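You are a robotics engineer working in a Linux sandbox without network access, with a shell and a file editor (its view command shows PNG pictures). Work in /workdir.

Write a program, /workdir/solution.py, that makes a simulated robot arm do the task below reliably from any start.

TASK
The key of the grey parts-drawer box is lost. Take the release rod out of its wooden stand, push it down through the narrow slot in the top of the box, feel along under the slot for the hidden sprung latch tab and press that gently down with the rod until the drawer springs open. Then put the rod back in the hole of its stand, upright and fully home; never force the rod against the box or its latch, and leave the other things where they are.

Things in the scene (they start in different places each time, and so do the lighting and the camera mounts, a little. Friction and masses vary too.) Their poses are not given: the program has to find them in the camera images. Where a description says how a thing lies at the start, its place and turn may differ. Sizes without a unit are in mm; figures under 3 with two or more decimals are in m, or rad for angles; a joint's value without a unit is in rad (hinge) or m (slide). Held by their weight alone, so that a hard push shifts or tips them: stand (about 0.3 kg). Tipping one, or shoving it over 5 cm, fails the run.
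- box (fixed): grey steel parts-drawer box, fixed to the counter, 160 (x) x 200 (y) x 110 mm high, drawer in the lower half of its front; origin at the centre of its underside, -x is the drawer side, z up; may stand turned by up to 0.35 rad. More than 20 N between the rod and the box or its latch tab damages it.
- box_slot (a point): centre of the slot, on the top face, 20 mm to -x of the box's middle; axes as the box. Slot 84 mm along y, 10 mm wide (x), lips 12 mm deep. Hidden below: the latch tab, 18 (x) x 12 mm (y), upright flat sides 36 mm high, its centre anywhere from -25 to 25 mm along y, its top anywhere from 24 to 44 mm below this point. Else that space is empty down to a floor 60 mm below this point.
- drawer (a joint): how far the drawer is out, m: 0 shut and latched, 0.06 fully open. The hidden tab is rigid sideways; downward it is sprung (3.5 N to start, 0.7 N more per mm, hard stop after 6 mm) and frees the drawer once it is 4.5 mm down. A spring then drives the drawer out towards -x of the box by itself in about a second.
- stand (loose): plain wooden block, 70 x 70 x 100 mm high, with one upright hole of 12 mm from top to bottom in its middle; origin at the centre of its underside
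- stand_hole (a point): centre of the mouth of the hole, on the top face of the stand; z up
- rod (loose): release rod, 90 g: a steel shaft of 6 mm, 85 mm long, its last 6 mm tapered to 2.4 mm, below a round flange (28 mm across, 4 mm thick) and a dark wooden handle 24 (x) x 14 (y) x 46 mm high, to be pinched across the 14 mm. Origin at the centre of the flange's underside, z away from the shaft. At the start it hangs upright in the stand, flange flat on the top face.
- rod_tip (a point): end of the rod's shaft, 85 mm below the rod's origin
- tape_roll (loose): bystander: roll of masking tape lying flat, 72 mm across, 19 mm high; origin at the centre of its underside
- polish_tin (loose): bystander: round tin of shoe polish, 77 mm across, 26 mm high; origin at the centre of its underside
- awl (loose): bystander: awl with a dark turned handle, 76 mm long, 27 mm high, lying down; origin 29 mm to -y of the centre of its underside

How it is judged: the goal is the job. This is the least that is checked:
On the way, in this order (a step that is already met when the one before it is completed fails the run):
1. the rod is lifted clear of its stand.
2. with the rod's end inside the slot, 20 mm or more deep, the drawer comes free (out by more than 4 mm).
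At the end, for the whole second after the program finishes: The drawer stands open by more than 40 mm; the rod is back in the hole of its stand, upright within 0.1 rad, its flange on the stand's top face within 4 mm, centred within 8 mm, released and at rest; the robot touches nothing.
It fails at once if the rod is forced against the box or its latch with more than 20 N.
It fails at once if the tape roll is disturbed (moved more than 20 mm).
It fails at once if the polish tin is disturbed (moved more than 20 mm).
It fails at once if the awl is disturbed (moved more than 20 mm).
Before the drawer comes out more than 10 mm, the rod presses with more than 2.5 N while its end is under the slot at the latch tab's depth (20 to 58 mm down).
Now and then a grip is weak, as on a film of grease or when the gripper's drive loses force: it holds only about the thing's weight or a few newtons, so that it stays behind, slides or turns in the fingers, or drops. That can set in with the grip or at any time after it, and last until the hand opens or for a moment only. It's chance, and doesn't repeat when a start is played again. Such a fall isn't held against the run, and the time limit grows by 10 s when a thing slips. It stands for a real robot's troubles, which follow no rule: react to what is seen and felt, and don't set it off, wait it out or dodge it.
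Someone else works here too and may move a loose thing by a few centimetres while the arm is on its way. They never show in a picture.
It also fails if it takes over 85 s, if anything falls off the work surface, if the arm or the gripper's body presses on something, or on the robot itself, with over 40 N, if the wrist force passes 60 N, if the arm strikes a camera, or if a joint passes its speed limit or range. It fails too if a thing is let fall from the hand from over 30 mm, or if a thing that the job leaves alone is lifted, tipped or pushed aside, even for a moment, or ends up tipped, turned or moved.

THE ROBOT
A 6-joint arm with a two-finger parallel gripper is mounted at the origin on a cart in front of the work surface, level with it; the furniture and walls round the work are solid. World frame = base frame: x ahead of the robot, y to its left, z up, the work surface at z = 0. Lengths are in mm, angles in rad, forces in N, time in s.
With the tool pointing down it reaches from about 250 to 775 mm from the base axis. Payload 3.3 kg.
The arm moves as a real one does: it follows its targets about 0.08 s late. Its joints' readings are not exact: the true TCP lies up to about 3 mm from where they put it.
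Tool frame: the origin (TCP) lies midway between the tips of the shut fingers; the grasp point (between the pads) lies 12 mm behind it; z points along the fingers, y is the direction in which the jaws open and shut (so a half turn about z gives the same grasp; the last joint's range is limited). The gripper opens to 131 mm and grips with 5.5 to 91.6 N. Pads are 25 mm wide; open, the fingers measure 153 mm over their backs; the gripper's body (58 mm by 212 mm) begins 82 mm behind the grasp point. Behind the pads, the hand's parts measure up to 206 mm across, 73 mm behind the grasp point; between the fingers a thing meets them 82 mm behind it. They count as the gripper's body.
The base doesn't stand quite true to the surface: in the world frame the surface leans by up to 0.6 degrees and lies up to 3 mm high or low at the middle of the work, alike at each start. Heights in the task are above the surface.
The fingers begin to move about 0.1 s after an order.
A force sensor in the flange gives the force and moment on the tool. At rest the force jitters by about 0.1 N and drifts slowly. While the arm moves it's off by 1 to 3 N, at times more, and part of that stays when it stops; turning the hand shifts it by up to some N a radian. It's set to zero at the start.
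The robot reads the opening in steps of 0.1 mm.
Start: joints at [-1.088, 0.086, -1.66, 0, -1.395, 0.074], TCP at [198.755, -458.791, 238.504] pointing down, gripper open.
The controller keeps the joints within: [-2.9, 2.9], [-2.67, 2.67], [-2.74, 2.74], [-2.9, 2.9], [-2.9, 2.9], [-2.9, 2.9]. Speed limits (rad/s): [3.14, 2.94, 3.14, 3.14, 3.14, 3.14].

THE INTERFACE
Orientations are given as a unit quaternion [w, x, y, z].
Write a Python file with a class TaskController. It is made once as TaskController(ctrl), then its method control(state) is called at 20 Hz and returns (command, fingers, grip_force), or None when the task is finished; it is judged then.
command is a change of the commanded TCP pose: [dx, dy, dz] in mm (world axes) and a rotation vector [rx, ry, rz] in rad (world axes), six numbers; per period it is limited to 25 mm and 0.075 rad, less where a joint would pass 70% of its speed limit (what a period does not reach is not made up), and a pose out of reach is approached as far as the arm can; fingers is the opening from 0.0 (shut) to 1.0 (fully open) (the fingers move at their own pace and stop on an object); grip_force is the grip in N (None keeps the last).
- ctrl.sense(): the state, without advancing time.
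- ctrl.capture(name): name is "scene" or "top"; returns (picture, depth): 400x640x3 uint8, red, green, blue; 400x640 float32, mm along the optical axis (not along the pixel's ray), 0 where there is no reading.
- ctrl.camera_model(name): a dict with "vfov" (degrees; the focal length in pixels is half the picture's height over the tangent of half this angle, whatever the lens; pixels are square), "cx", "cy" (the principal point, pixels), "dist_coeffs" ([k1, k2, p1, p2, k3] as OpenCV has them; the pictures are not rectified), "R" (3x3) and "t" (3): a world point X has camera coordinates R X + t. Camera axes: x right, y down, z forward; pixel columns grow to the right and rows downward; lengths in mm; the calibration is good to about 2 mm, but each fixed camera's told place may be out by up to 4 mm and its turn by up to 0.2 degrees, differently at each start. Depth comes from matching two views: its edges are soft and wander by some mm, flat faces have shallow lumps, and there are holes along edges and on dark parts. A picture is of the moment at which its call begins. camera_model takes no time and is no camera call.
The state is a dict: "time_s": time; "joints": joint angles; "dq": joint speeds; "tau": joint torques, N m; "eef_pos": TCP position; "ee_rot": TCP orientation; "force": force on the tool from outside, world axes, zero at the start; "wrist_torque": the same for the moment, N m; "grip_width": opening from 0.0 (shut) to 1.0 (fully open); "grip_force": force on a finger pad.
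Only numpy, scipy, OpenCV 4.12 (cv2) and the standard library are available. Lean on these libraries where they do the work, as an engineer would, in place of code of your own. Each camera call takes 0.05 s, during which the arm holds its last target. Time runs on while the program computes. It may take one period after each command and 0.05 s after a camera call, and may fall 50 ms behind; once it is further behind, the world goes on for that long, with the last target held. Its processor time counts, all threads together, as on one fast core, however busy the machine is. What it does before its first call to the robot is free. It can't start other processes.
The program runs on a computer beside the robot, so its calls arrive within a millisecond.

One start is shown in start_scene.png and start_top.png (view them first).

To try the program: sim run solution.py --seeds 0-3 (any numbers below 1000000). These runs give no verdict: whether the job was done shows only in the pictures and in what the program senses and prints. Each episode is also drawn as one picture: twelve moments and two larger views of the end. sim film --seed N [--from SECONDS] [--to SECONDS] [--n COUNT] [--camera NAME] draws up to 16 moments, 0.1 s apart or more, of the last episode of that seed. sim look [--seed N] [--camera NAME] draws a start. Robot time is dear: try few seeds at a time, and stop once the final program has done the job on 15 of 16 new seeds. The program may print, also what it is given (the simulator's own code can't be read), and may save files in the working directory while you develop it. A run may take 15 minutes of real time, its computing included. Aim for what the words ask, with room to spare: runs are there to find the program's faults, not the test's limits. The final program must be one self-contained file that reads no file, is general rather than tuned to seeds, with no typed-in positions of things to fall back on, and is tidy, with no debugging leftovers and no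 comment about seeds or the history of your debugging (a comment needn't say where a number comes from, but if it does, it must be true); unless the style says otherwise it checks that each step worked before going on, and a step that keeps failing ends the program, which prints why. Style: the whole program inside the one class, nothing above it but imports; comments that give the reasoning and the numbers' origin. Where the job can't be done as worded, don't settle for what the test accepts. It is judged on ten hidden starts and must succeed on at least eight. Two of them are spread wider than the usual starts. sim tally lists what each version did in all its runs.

View /workdir/start_scene.png

View /workdir/start_top.png

```bash
cd /workdir; ls -la; sim --help; sim run --help; sim look --help; sim film --help; python3 -c "import numpy, scipy, cv2; print(numpy.__version__, scipy.__version__, cv2.__version__)"; nproc
```

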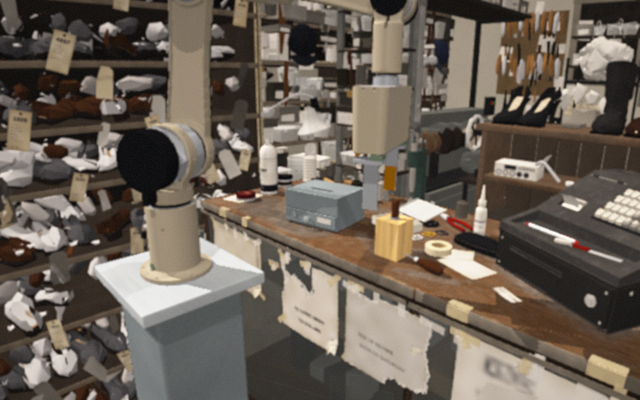

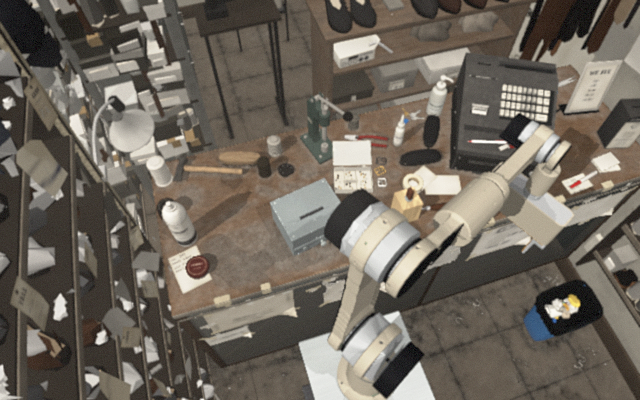

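```text
total 912
drwxr-xr-x  3 agent agent   4096 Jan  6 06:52 .
drwxr-xr-x 23 root  root    4096 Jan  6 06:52 ..
drwxr-xr-x  2 agent agent   4096 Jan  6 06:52 pics
-rw-r--r--  1 agent agent 440664 Jan  1  1970 start_scene.png
-rw-r--r--  1 agent agent 477148 Jan  1  1970 start_top.png
usage: sim [-h] {run,look,film,tally} ...

positional arguments:
  {run,look,film,tally}

options:
  -h, --help            show this help message and exit
usage: sim run [-h] [--seeds SEEDS] [--film] program

positional arguments:
  program

options:
  -h, --help     show this help message and exit
  --seeds SEEDS
  --film
usage: sim look [-h] [--seed SEED] [--camera CAMERA]

options:
  -h, --help       show this help message and exit
  --seed SEED
  --camera CAMERA
usage: sim film [-h] [--seed SEED] [--from START] [--to STOP] [--n N]
                [--camera CAMERA]

options:
  -h, --help       show this help message and exit
  --seed SEED
  --from START
  --to STOP
  --n N
  --camera CAMERA
2.3.5 1.16.1 4.12.0
4
```

```bash
cd /workdir; mkdir -p data; cat > cap.py <<'E'
import numpy as np, pickle, time, os
class TaskController:
    def __init__(s, ctrl):
        s.c=ctrl
        d={}
        for n in ("scene","top"):
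            d[n]=[ctrl.capture(n) for i in range(4)]
            d[n+"_m"]=ctrl.camera_model(n)
        d["st"]=ctrl.sense()
        k=len(os.listdir("data"))
        pickle.dump(d,open(f"data/c{k}.pkl","wb"))
        print(k,d["st"],d["top_m"],d["scene_m"])
    def control(s,st): return None
E
sim run cap.py --seeds 0-5; ls data pics; sim tally
```

```text
seed 0: ran (1.7 s)
  peaks (forces smoothed over 0.04 s; joint_speed as a share of its limit): {'wrist_N': 0.02, 'joint_speed': 0.0}
  printed:
    3 {'time_s': 0.4, 'joints': array([-1.08799116e+00,  8.64871711e-02, -1.66079265e+00,  9.48984423e-05,
           -1.39522320e+00,  7.40177131e-02]), 'dq': array([ 0.00066426, -0.00227146,  0.0022334 ,  0.00047557, -0.00069757,
            0.00055231]), 'tau': array([ 2.86345012e-02, -2.22789974e+01,  2.46610325e+01, -9.76952234e-01,
            1.96322814e-02, -4.47450409e-03]), 'eef_pos': array([ 198.67761342, -458.56396004,  238.07757758]), 'ee_rot': array([-2.61853668e-04,  8.35907124e-01, -5.48870724e-01, -3.75247267e-04]), 'force': array([0.08026593, 0.10702482, 0.0834591 ]), 'wrist_torque': array([ 0.00224708, -0.0001377 ,  0.00142435]), 'grip_force': 0.0, 'grip_width': 0.9998932764140877} {'vfov': 47.166252996150234, 'cx': 317.565278216535, 'cy': 204.8134850145917, 'dist_coeffs': array([-0.06885155,  0.        ,  0.        ,  0.        ,  0.        ]), 'R': array([[-0.28155985, -0.95954256,  0.00146057],
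           [-0.81499108,  0.23833994, -0.528189  ],
           [ 0.50647171, -0.14990716, -0.84912558]]), 't': array([ 159.26369161,  476.42250658, 1269.53439088])} {'vfov': 50.53363070340762, 'cx': 325.28225009107445, 'cy': 195.48515107546675, 'dist_coeffs': array([-0.07269928,  0.        ,  0.        ,  0.        ,  0.        ]), 'R': array([[ 0.70549999, -0.70785728, -0.03475406],
           [-0.21817028, -0.17026377, -0.96094328],
           [ 0.67429333,  0.68552777, -0.2745545 ]]), 't': array([-366.84285951,  193.02092811, 1029.1471823 ])}
seed 1: ran (1.75 s, 0.05 s of it while the program computed)
  peaks (forces smoothed over 0.04 s; joint_speed as a share of its limit): {'wrist_N': 0.02, 'joint_speed': 0.0}
  printed:
    0 {'time_s': 0.45, 'joints': array([-1.08798736e+00,  8.64917716e-02, -1.66077133e+00,  1.07167223e-04,
           -1.39520689e+00,  7.40019695e-02]), 'dq': array([ 2.65517142e-04, -9.01544191e-05,  4.32341693e-05,  3.39270833e-06,
           -2.97377396e-03, -1.61116678e-03]), 'tau': array([ 3.43010030e-02, -2.22837500e+01,  2.48668852e+01, -9.65591329e-01,
            2.32002557e-02,  2.88378681e-03]), 'eef_pos': array([ 198.68985362, -458.57416667,  238.08457899]), 'ee_rot': array([-2.59114018e-04,  8.35911904e-01, -5.48863456e-01, -3.57870409e-04]), 'force': array([-0.01097367, -0.00548704,  0.2719099 ]), 'wrist_torque': array([ 0.00265443,  0.00387799, -0.01335346]), 'grip_force': 0.0, 'grip_width': 0.9998932764140877} {'vfov': 47.166252996150234, 'cx': 317.565278216535, 'cy': 204.8134850145917, 'dist_coeffs': array([-0.06885155,  0.        ,  0.        ,  0.        ,  0.        ]), 'R': array([[-0.32586532, -0.94531933, -0.0135334 ],
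           [-0.80937304,  0.28634344, -0.51275991],
           [ 0.48859705, -0.1561371 , -0.85842538]]), 't': array([ 156.51205743,  449.64805987, 1274.17293992])} {'vfov': 50.53363070340762, 'cx': 325.28225009107445, 'cy': 195.48515107546675, 'dist_coeffs': array([-0.07269928,  0.        ,  0.        ,  0.        ,  0.        ]), 'R': array([[ 0.70748037, -0.7066873 , -0.00803686],
           [-0.20121877, -0.19051734, -0.96084033],
           [ 0.6774825 ,  0.68139284, -0.27698603]]), 't': array([-375.37275258,  191.62861985, 1006.42120047])}
seed 2: ran (1.79 s, 0.09 s of it while the program computed)
  peaks (forces smoothed over 0.04 s; joint_speed as a share of its limit): {'wrist_N': 0.02, 'joint_speed': 0.0}
  printed:
    1 {'time_s': 0.4917, 'joints': array([-1.08801374e+00,  8.64944336e-02, -1.66078526e+00,  1.11606459e-04,
           -1.39519063e+00,  7.40088448e-02]), 'dq': array([ 4.43570706e-04, -1.18179492e-03,  1.70992184e-03,  7.14522949e-05,
            1.88414177e-03,  8.99612084e-05]), 'tau': array([ 2.22202146e-02, -2.22777457e+01,  2.50287890e+01, -9.64256075e-01,
            2.45727450e-02,  3.29569483e-03]), 'eef_pos': array([ 198.67887446, -458.57826326,  238.07655186]), 'ee_rot': array([-2.61110167e-04,  8.35902563e-01, -5.48877681e-01, -3.56955186e-04]), 'force': array([ 0.02409139, -0.12540726,  0.08098397]), 'wrist_torque': array([0.00506228, 0.00373745, 0.00739778]), 'grip_force': 0.0, 'grip_width': 0.9998932764140877} {'vfov': 47.166252996150234, 'cx': 317.565278216535, 'cy': 204.8134850145917, 'dist_coeffs': array([-0.06885155,  0.        ,  0.        ,  0.        ,  0.        ]), 'R': array([[-0.30657406, -0.9516668 , -0.01851058],
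           [-0.81104808,  0.27135458, -0.51823519],
           [ 0.49821016, -0.14386449, -0.85503781]]), 't': array([ 157.95178942,  462.98716007, 1298.50926724])} {'vfov': 50.53363070340762, 'cx': 325.28225009107445, 'cy': 195.48515107546675, 'dist_coeffs': array([-0.07269928,  0.        ,  0.        ,  0.        ,  0.        ]), 'R': array([[ 7.09598898e-01, -7.04605811e-01, -2.35725058e-04],
           [-1.98918697e-01, -2.00007343e-01, -9.59389605e-01],
           [ 6.75944344e-01,  6.80828697e-01, -2.82084261e-01]]), 't': array([-376.45749978,  181.12256752, 1035.84582477])}
seed 3: ran (1.76 s, 0.06 s of it while the program computed)
  peaks (forces smoothed over 0.04 s; joint_speed as a share of its limit): {'wrist_N': 0.02, 'joint_speed': 0.0}
  printed:
    2 {'time_s': 0.4583, 'joints': array([-1.08800964e+00,  8.64984316e-02, -1.66080511e+00,  9.18850704e-05,
           -1.39520282e+00,  7.40076275e-02]), 'dq': array([ 1.11400379e-03,  3.08482943e-05, -1.51019518e-03,  1.89304645e-03,
           -7.19928684e-04, -1.43943993e-03]), 'tau': array([ 1.72337487e-02, -2.22659702e+01,  2.48952131e+01, -9.65513792e-01,
            1.95486660e-02, -1.07492502e-02]), 'eef_pos': array([ 198.66882773, -458.56925501,  238.06631987]), 'ee_rot': array([-2.61371802e-04,  8.35904966e-01, -5.48874009e-01, -3.77421739e-04]), 'force': array([-0.02202615,  0.15476255,  0.00502137]), 'wrist_torque': array([-0.00070905, -0.00310751, -0.00603121]), 'grip_force': 0.0, 'grip_width': 0.9998932764140877} {'vfov': 47.166252996150234, 'cx': 317.565278216535, 'cy': 204.8134850145917, 'dist_coeffs': array([-0.06885155,  0.        ,  0.        ,  0.        ,  0.        ]), 'R': array([[-0.28979402, -0.95706914, -0.00617147],
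           [-0.82006834,  0.25162539, -0.51397722],
           [ 0.49346463, -0.14388649, -0.85778164]]), 't': array([ 150.07964373,  469.77681814, 1289.40937036])} {'vfov': 50.53363070340762, 'cx': 325.28225009107445, 'cy': 195.48515107546675, 'dist_coeffs': array([-0.07269928,  0.        ,  0.        ,  0.        ,  0.        ]), 'R': array([[ 0.72341445, -0.69011442,  0.02033744],
           [-0.17653239, -0.21336771, -0.96089049],
           [ 0.66746374,  0.69153185, -0.27618083]]), 't': array([-365.81636886,  186.15335464, 1027.16083877])}
seed 4: ran (1.7 s)
  peaks (forces smoothed over 0.04 s; joint_speed as a share of its limit): {'wrist_N': 0.02, 'joint_speed': 0.0}
  printed:
    5 {'time_s': 0.4, 'joints': array([-1.08800789e+00,  8.64828358e-02, -1.66079143e+00,  1.12020225e-04,
           -1.39520049e+00,  7.40092587e-02]), 'dq': array([ 0.00085463,  0.00178179,  0.0020864 , -0.00144982, -0.00172908,
            0.00082019]), 'tau': array([ 2.28061594e-02, -2.22790033e+01,  2.46659088e+01, -9.69405802e-01,
            2.45807754e-02, -1.04619233e-03]), 'eef_pos': array([ 198.67907545, -458.57205486,  238.07945139]), 'ee_rot': array([-2.62361997e-04,  8.35904036e-01, -5.48875437e-01, -3.58792196e-04]), 'force': array([ 0.03146097, -0.07233185,  0.08654866]), 'wrist_torque': array([-0.00033831, -0.00459477,  0.01930877]), 'grip_force': 0.0, 'grip_width': 0.9998932764140877} {'vfov': 47.166252996150234, 'cx': 317.565278216535, 'cy': 204.8134850145917, 'dist_coeffs': array([-0.06885155,  0.        ,  0.        ,  0.        ,  0.        ]), 'R': array([[-0.31962825, -0.94740677, -0.01606814],
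           [-0.8011689 ,  0.27926839, -0.52928023],
           [ 0.505931  , -0.15629962, -0.84829491]]), 't': array([ 160.73337857,  475.29993686, 1261.08596912])} {'vfov': 50.53363070340762, 'cx': 325.28225009107445, 'cy': 195.48515107546675, 'dist_coeffs': array([-0.07269928,  0.        ,  0.        ,  0.        ,  0.        ]), 'R': array([[ 7.06387308e-01, -7.07825516e-01, -9.78101901e-05],
           [-2.11614541e-01, -2.11052700e-01, -9.54293479e-01],
           [ 6.75452631e-01,  6.74121500e-01, -2.98871120e-01]]), 't': array([-375.86925559,  184.72320736, 1015.54697285])}
seed 5: ran (1.7 s)
  peaks (forces smoothed over 0.04 s; joint_speed as a share of its limit): {'wrist_N': 0.02, 'joint_speed': 0.0}
  printed:
    4 {'time_s': 0.4, 'joints': array([-1.08800387e+00,  8.65161969e-02, -1.66078692e+00,  1.23703845e-04,
           -1.39521721e+00,  7.39924006e-02]), 'dq': array([ 0.00189773, -0.00077274, -0.00116075, -0.00043578,  0.00016917,
           -0.00172039]), 'tau': array([ 1.89684701e-02, -2.22788548e+01,  2.46665099e+01, -9.79940120e-01,
            1.14774501e-02,  6.55244389e-03]), 'eef_pos': array([ 198.6819844 , -458.56466205,  238.06434555]), 'ee_rot': array([-2.78454950e-04,  8.35909194e-01, -5.48867562e-01, -3.75915047e-04]), 'force': array([ 0.0979556 ,  0.01444181, -0.02507095]), 'wrist_torque': array([0.00260567, 0.00808587, 0.00966087]), 'grip_force': 0.0, 'grip_width': 0.9998932764140877} {'vfov': 47.166252996150234, 'cx': 317.565278216535, 'cy': 204.8134850145917, 'dist_coeffs': array([-0.06885155,  0.        ,  0.        ,  0.        ,  0.        ]), 'R': array([[-0.29927785, -0.95410904, -0.01042677],
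           [-0.80708242,  0.2589584 , -0.53062087],
           [ 0.50897027, -0.15038781, -0.84754515]]), 't': array([ 151.83622713,  474.74329117, 1297.81008548])} {'vfov': 50.53363070340762, 'cx': 325.28225009107445, 'cy': 195.48515107546675, 'dist_coeffs': array([-0.07269928,  0.        ,  0.        ,  0.        ,  0.        ]), 'R': array([[ 0.69957992, -0.71431941, -0.01832235],
           [-0.1979234 , -0.16907357, -0.965526  ],
           [ 0.68659614,  0.67908902, -0.25966101]]), 't': array([-367.95303049,  211.90069972,  999.74954393])}
6 run
data:
c0.pkl
c1.pkl
c2.pkl
c3.pkl
c4.pkl
c5.pkl

pics:
version 1, cap.py: 6 runs, on seeds 0-5; peak wrist force 0 N, highest fall 0 mm, largest shift of a thing to be left alone 0 mm
The program as it stands hasn't run.
```

```bash
cd /workdir; cat > v.py <<'E'
import numpy as np,pickle,cv2
def K(m):
    f=200/np.tan(np.radians(m['vfov'])/2); return np.array([[f,0,m['cx']],[0,f,m['cy']],[0,0,1]])
def cloud(m,d):
    u,v=np.meshgrid(np.arange(640.),np.arange(400.))
    n=cv2.undistortPoints(np.stack([u,v],-1).reshape(-1,1,2),K(m),m['dist_coeffs']).reshape(400,640,2)
    P=np.dstack([n*d[...,None],d]); return (P-m['t'])@m['R']
def proj(m,X):
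    return cv2.projectPoints(np.asarray(X,float).reshape(-1,3),cv2.Rodrigues(m['R'])[0],m['t'],K(m),m['dist_coeffs'])[0].reshape(-1,2)
if __name__=="__main__":
  for n,(x0,y0) in (("top",(230,130)),("scene",(260,150))):
    rows=[]
    for k in range(6):
        D=pickle.load(open(f"data/c{k}.pkl","rb")); m=D[n+'_m']
        im,d=D[n][0]; W=cloud(m,d)
        z=cv2.applyColorMap(np.clip((W[...,2]+20)*255/200,0,255).astype(np.uint8),cv2.COLORMAP_TURBO); z[d==0]=0
        r=np.hstack([im[y0:y0+140,x0:x0+240,::-1],z[y0:y0+140,x0:x0+240]])
        rows.append(cv2.resize(r,None,fx=2,fy=2,interpolation=cv2.INTER_CUBIC))
    print(-m['R'].T@m['t'])
    cv2.imwrite(n+"_o.png",np.hstack([np.vstack(rows[:3]),np.vstack(rows[3:])]))
E
python3 v.py
```

View /workdir/top_o.png

View /workdir/scene_o.png

```text
[-205.85202997  216.65090144 1323.92235389]
[-381.35448604 -911.6655668   479.7610499 ]
```

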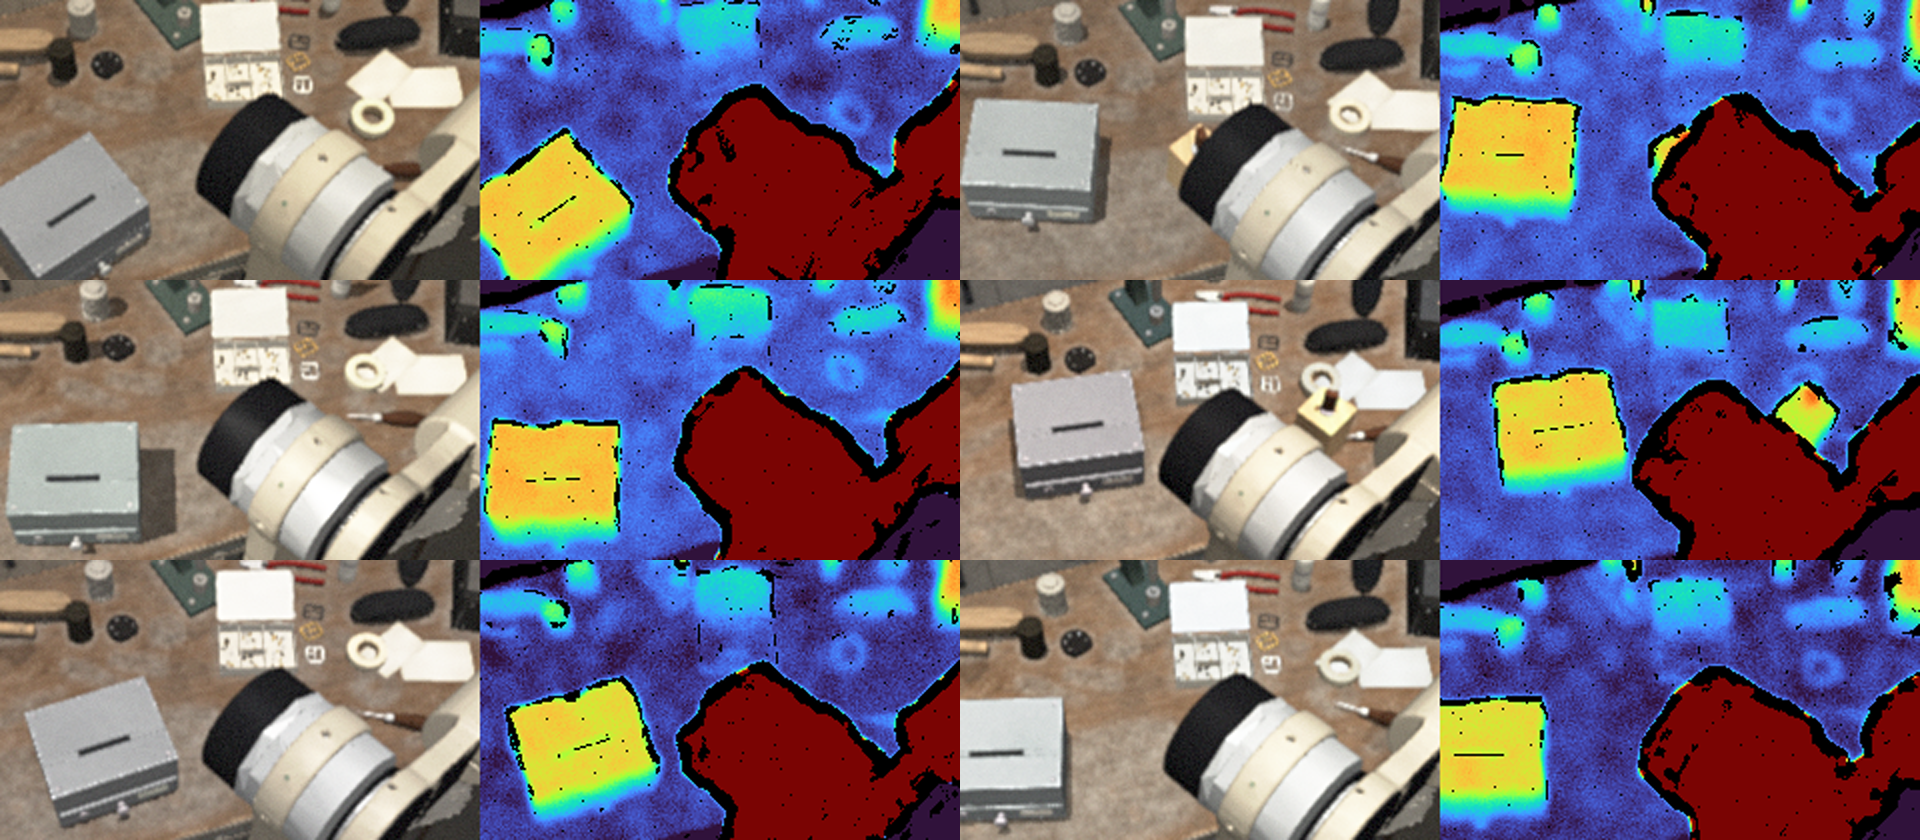

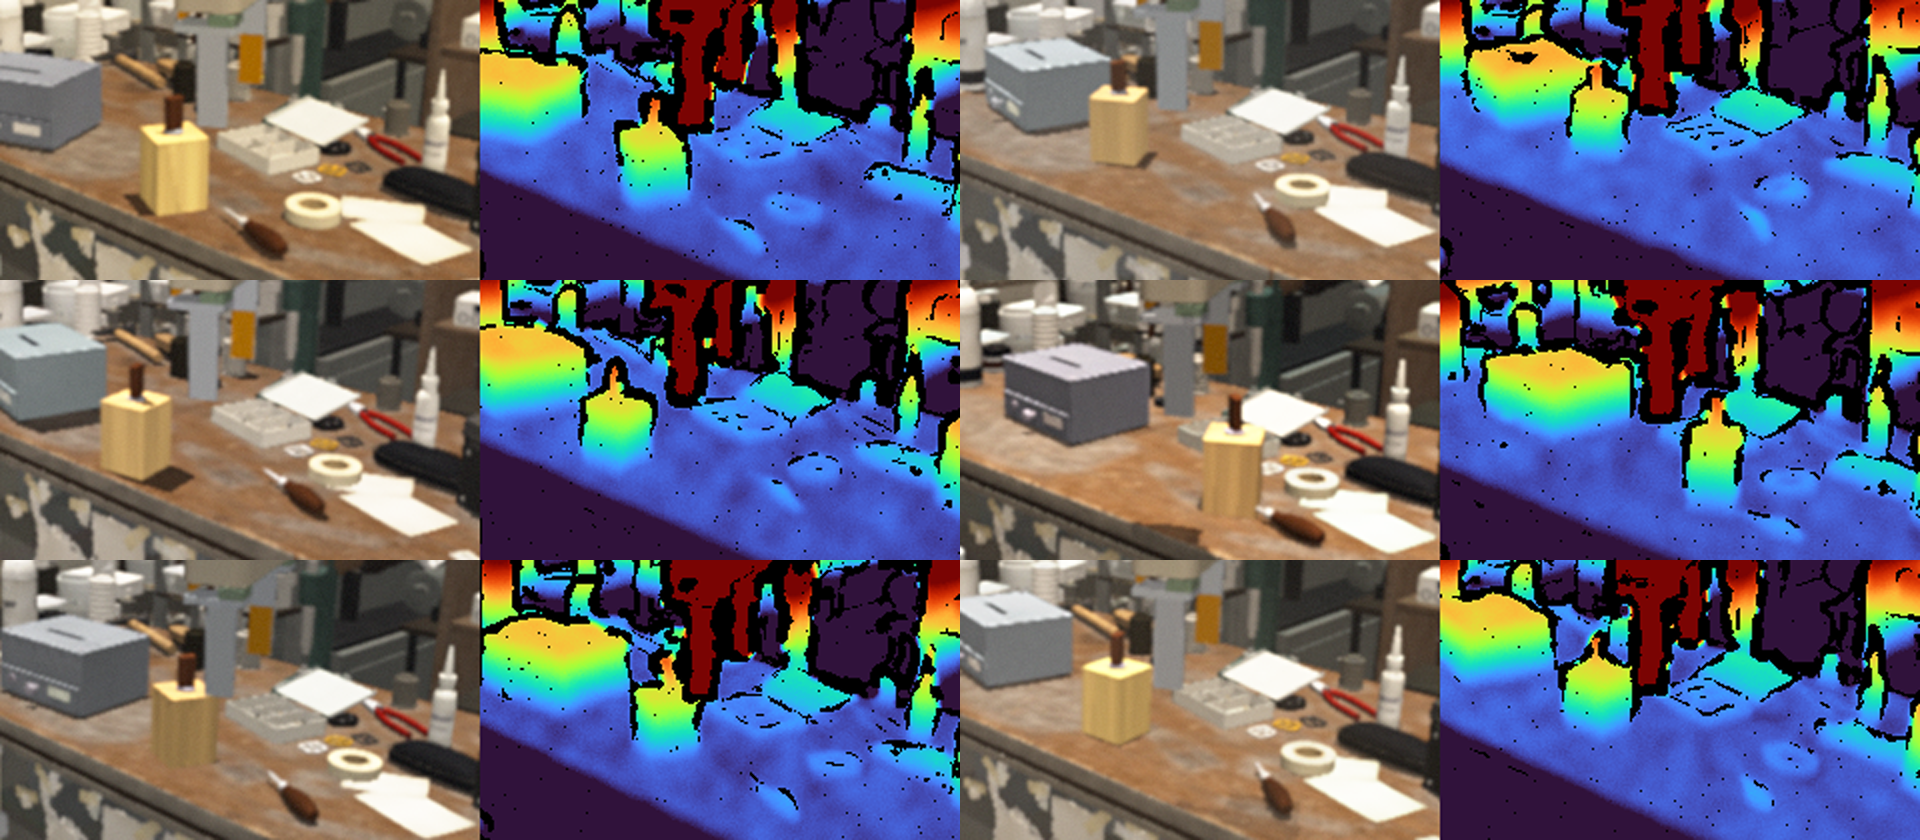

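```bash
cd /workdir; cat > v2.py <<'E'
from v import *
rows=[]
for k in range(6):
    D=pickle.load(open(f"data/c{k}.pkl","rb")); r=[]
    for n in ("top","scene"):
        m=D[n+'_m']; ds=np.array([x[1] for x in D[n]]); d=ds[0]
        ok=(ds>0).all(0); 
        W=cloud(m,d)[d>0]
        H=np.full((200,400),-99.); W=W[W[:,2]<300]
        i=((950-W[:,0])/4).astype(int); j=((800-W[:,1])/4).astype(int); g=(i>=0)&(i<200)&(j>=0)&(j<400)
        np.maximum.at(H,(i[g],j[g]),W[g,2])
        z=cv2.applyColorMap(np.clip((H+20)*255/300,0,255).astype(np.uint8),cv2.COLORMAP_TURBO); z[H==-99]=0
        for a in range(0,400,25): z[::4,a]=255
        for a in range(12,200,25): z[a,::4]=255
        r.append(z)
        t=W[(abs(W[:,2])<15)&(W[:,0]>380)&(W[:,0]<650)&(abs(W[:,1])<400)]
        c=np.linalg.lstsq(np.c_[(t[:,:2]-[500,0]),np.ones(len(t))],t[:,2],rcond=None)[0]
        print(k,n,c.round(4),'tempnoise',np.median(ds.std(0)[ok&(d<1600)]), np.array([x[0] for x in D[n]]).std(0).mean())
    rows.append(np.hstack(r))
cv2.imwrite("h.png",np.hstack([np.vstack(rows[:3]),np.vstack(rows[3:])]))
D=pickle.load(open(f"data/c4.pkl","rb"))
a=np.mean([x[0] for x in D['top']],0)[165:225,385:445,::-1];b=np.mean([x[0] for x in D['scene']],0)[195:275,365:425,::-1]
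cv2.imwrite("z.png",np.vstack([cv2.resize(q.astype(np.uint8),None,fx=8,fy=8,interpolation=cv2.INTER_NEAREST) for q in (a,b)]))
E
python3 v2.py
```

View /workdir/h.png

View /workdir/z.png

```text
0 top [-1.6500e-02  3.0000e-04 -1.6398e+00] tempnoise 2.515106 2.2149647432763158
0 scene [2.5000e-03 4.7000e-03 2.8616e+00] tempnoise 2.25801 1.404254040404394
1 top [-9.3000e-03  1.5000e-03  3.5059e+00] tempnoise 2.4132462 2.18126653809811
1 scene [0.0075 0.0058 2.5811] tempnoise 2.2993748 1.4105033175018022
2 top [-1.8000e-03 -4.2000e-03 -5.4233e+00] tempnoise 2.4006221 2.182052708359756
2 scene [0.0274 0.0044 1.4129] tempnoise 2.3111036 1.4243556950777165
3 top [0.0068 0.0007 0.6605] tempnoise 2.4283187 2.172309169690312
3 scene [4.5000e-03 8.1000e-03 4.7185e+00] tempnoise 2.3205993 1.3671886676695366
4 top [-0.0038 -0.0017 -1.1816] tempnoise 2.4417887 2.3025452665515
4 scene [1.1700e-02 7.0000e-04 1.1785e+00] tempnoise 2.242101 1.428912392135432
5 top [ 3.6000e-03  1.1000e-03 -7.1386e+00] tempnoise 2.4963574 2.227015927158345
5 scene [0.0169 0.0079 3.2582] tempnoise 2.3006053 1.3851557995803305
```

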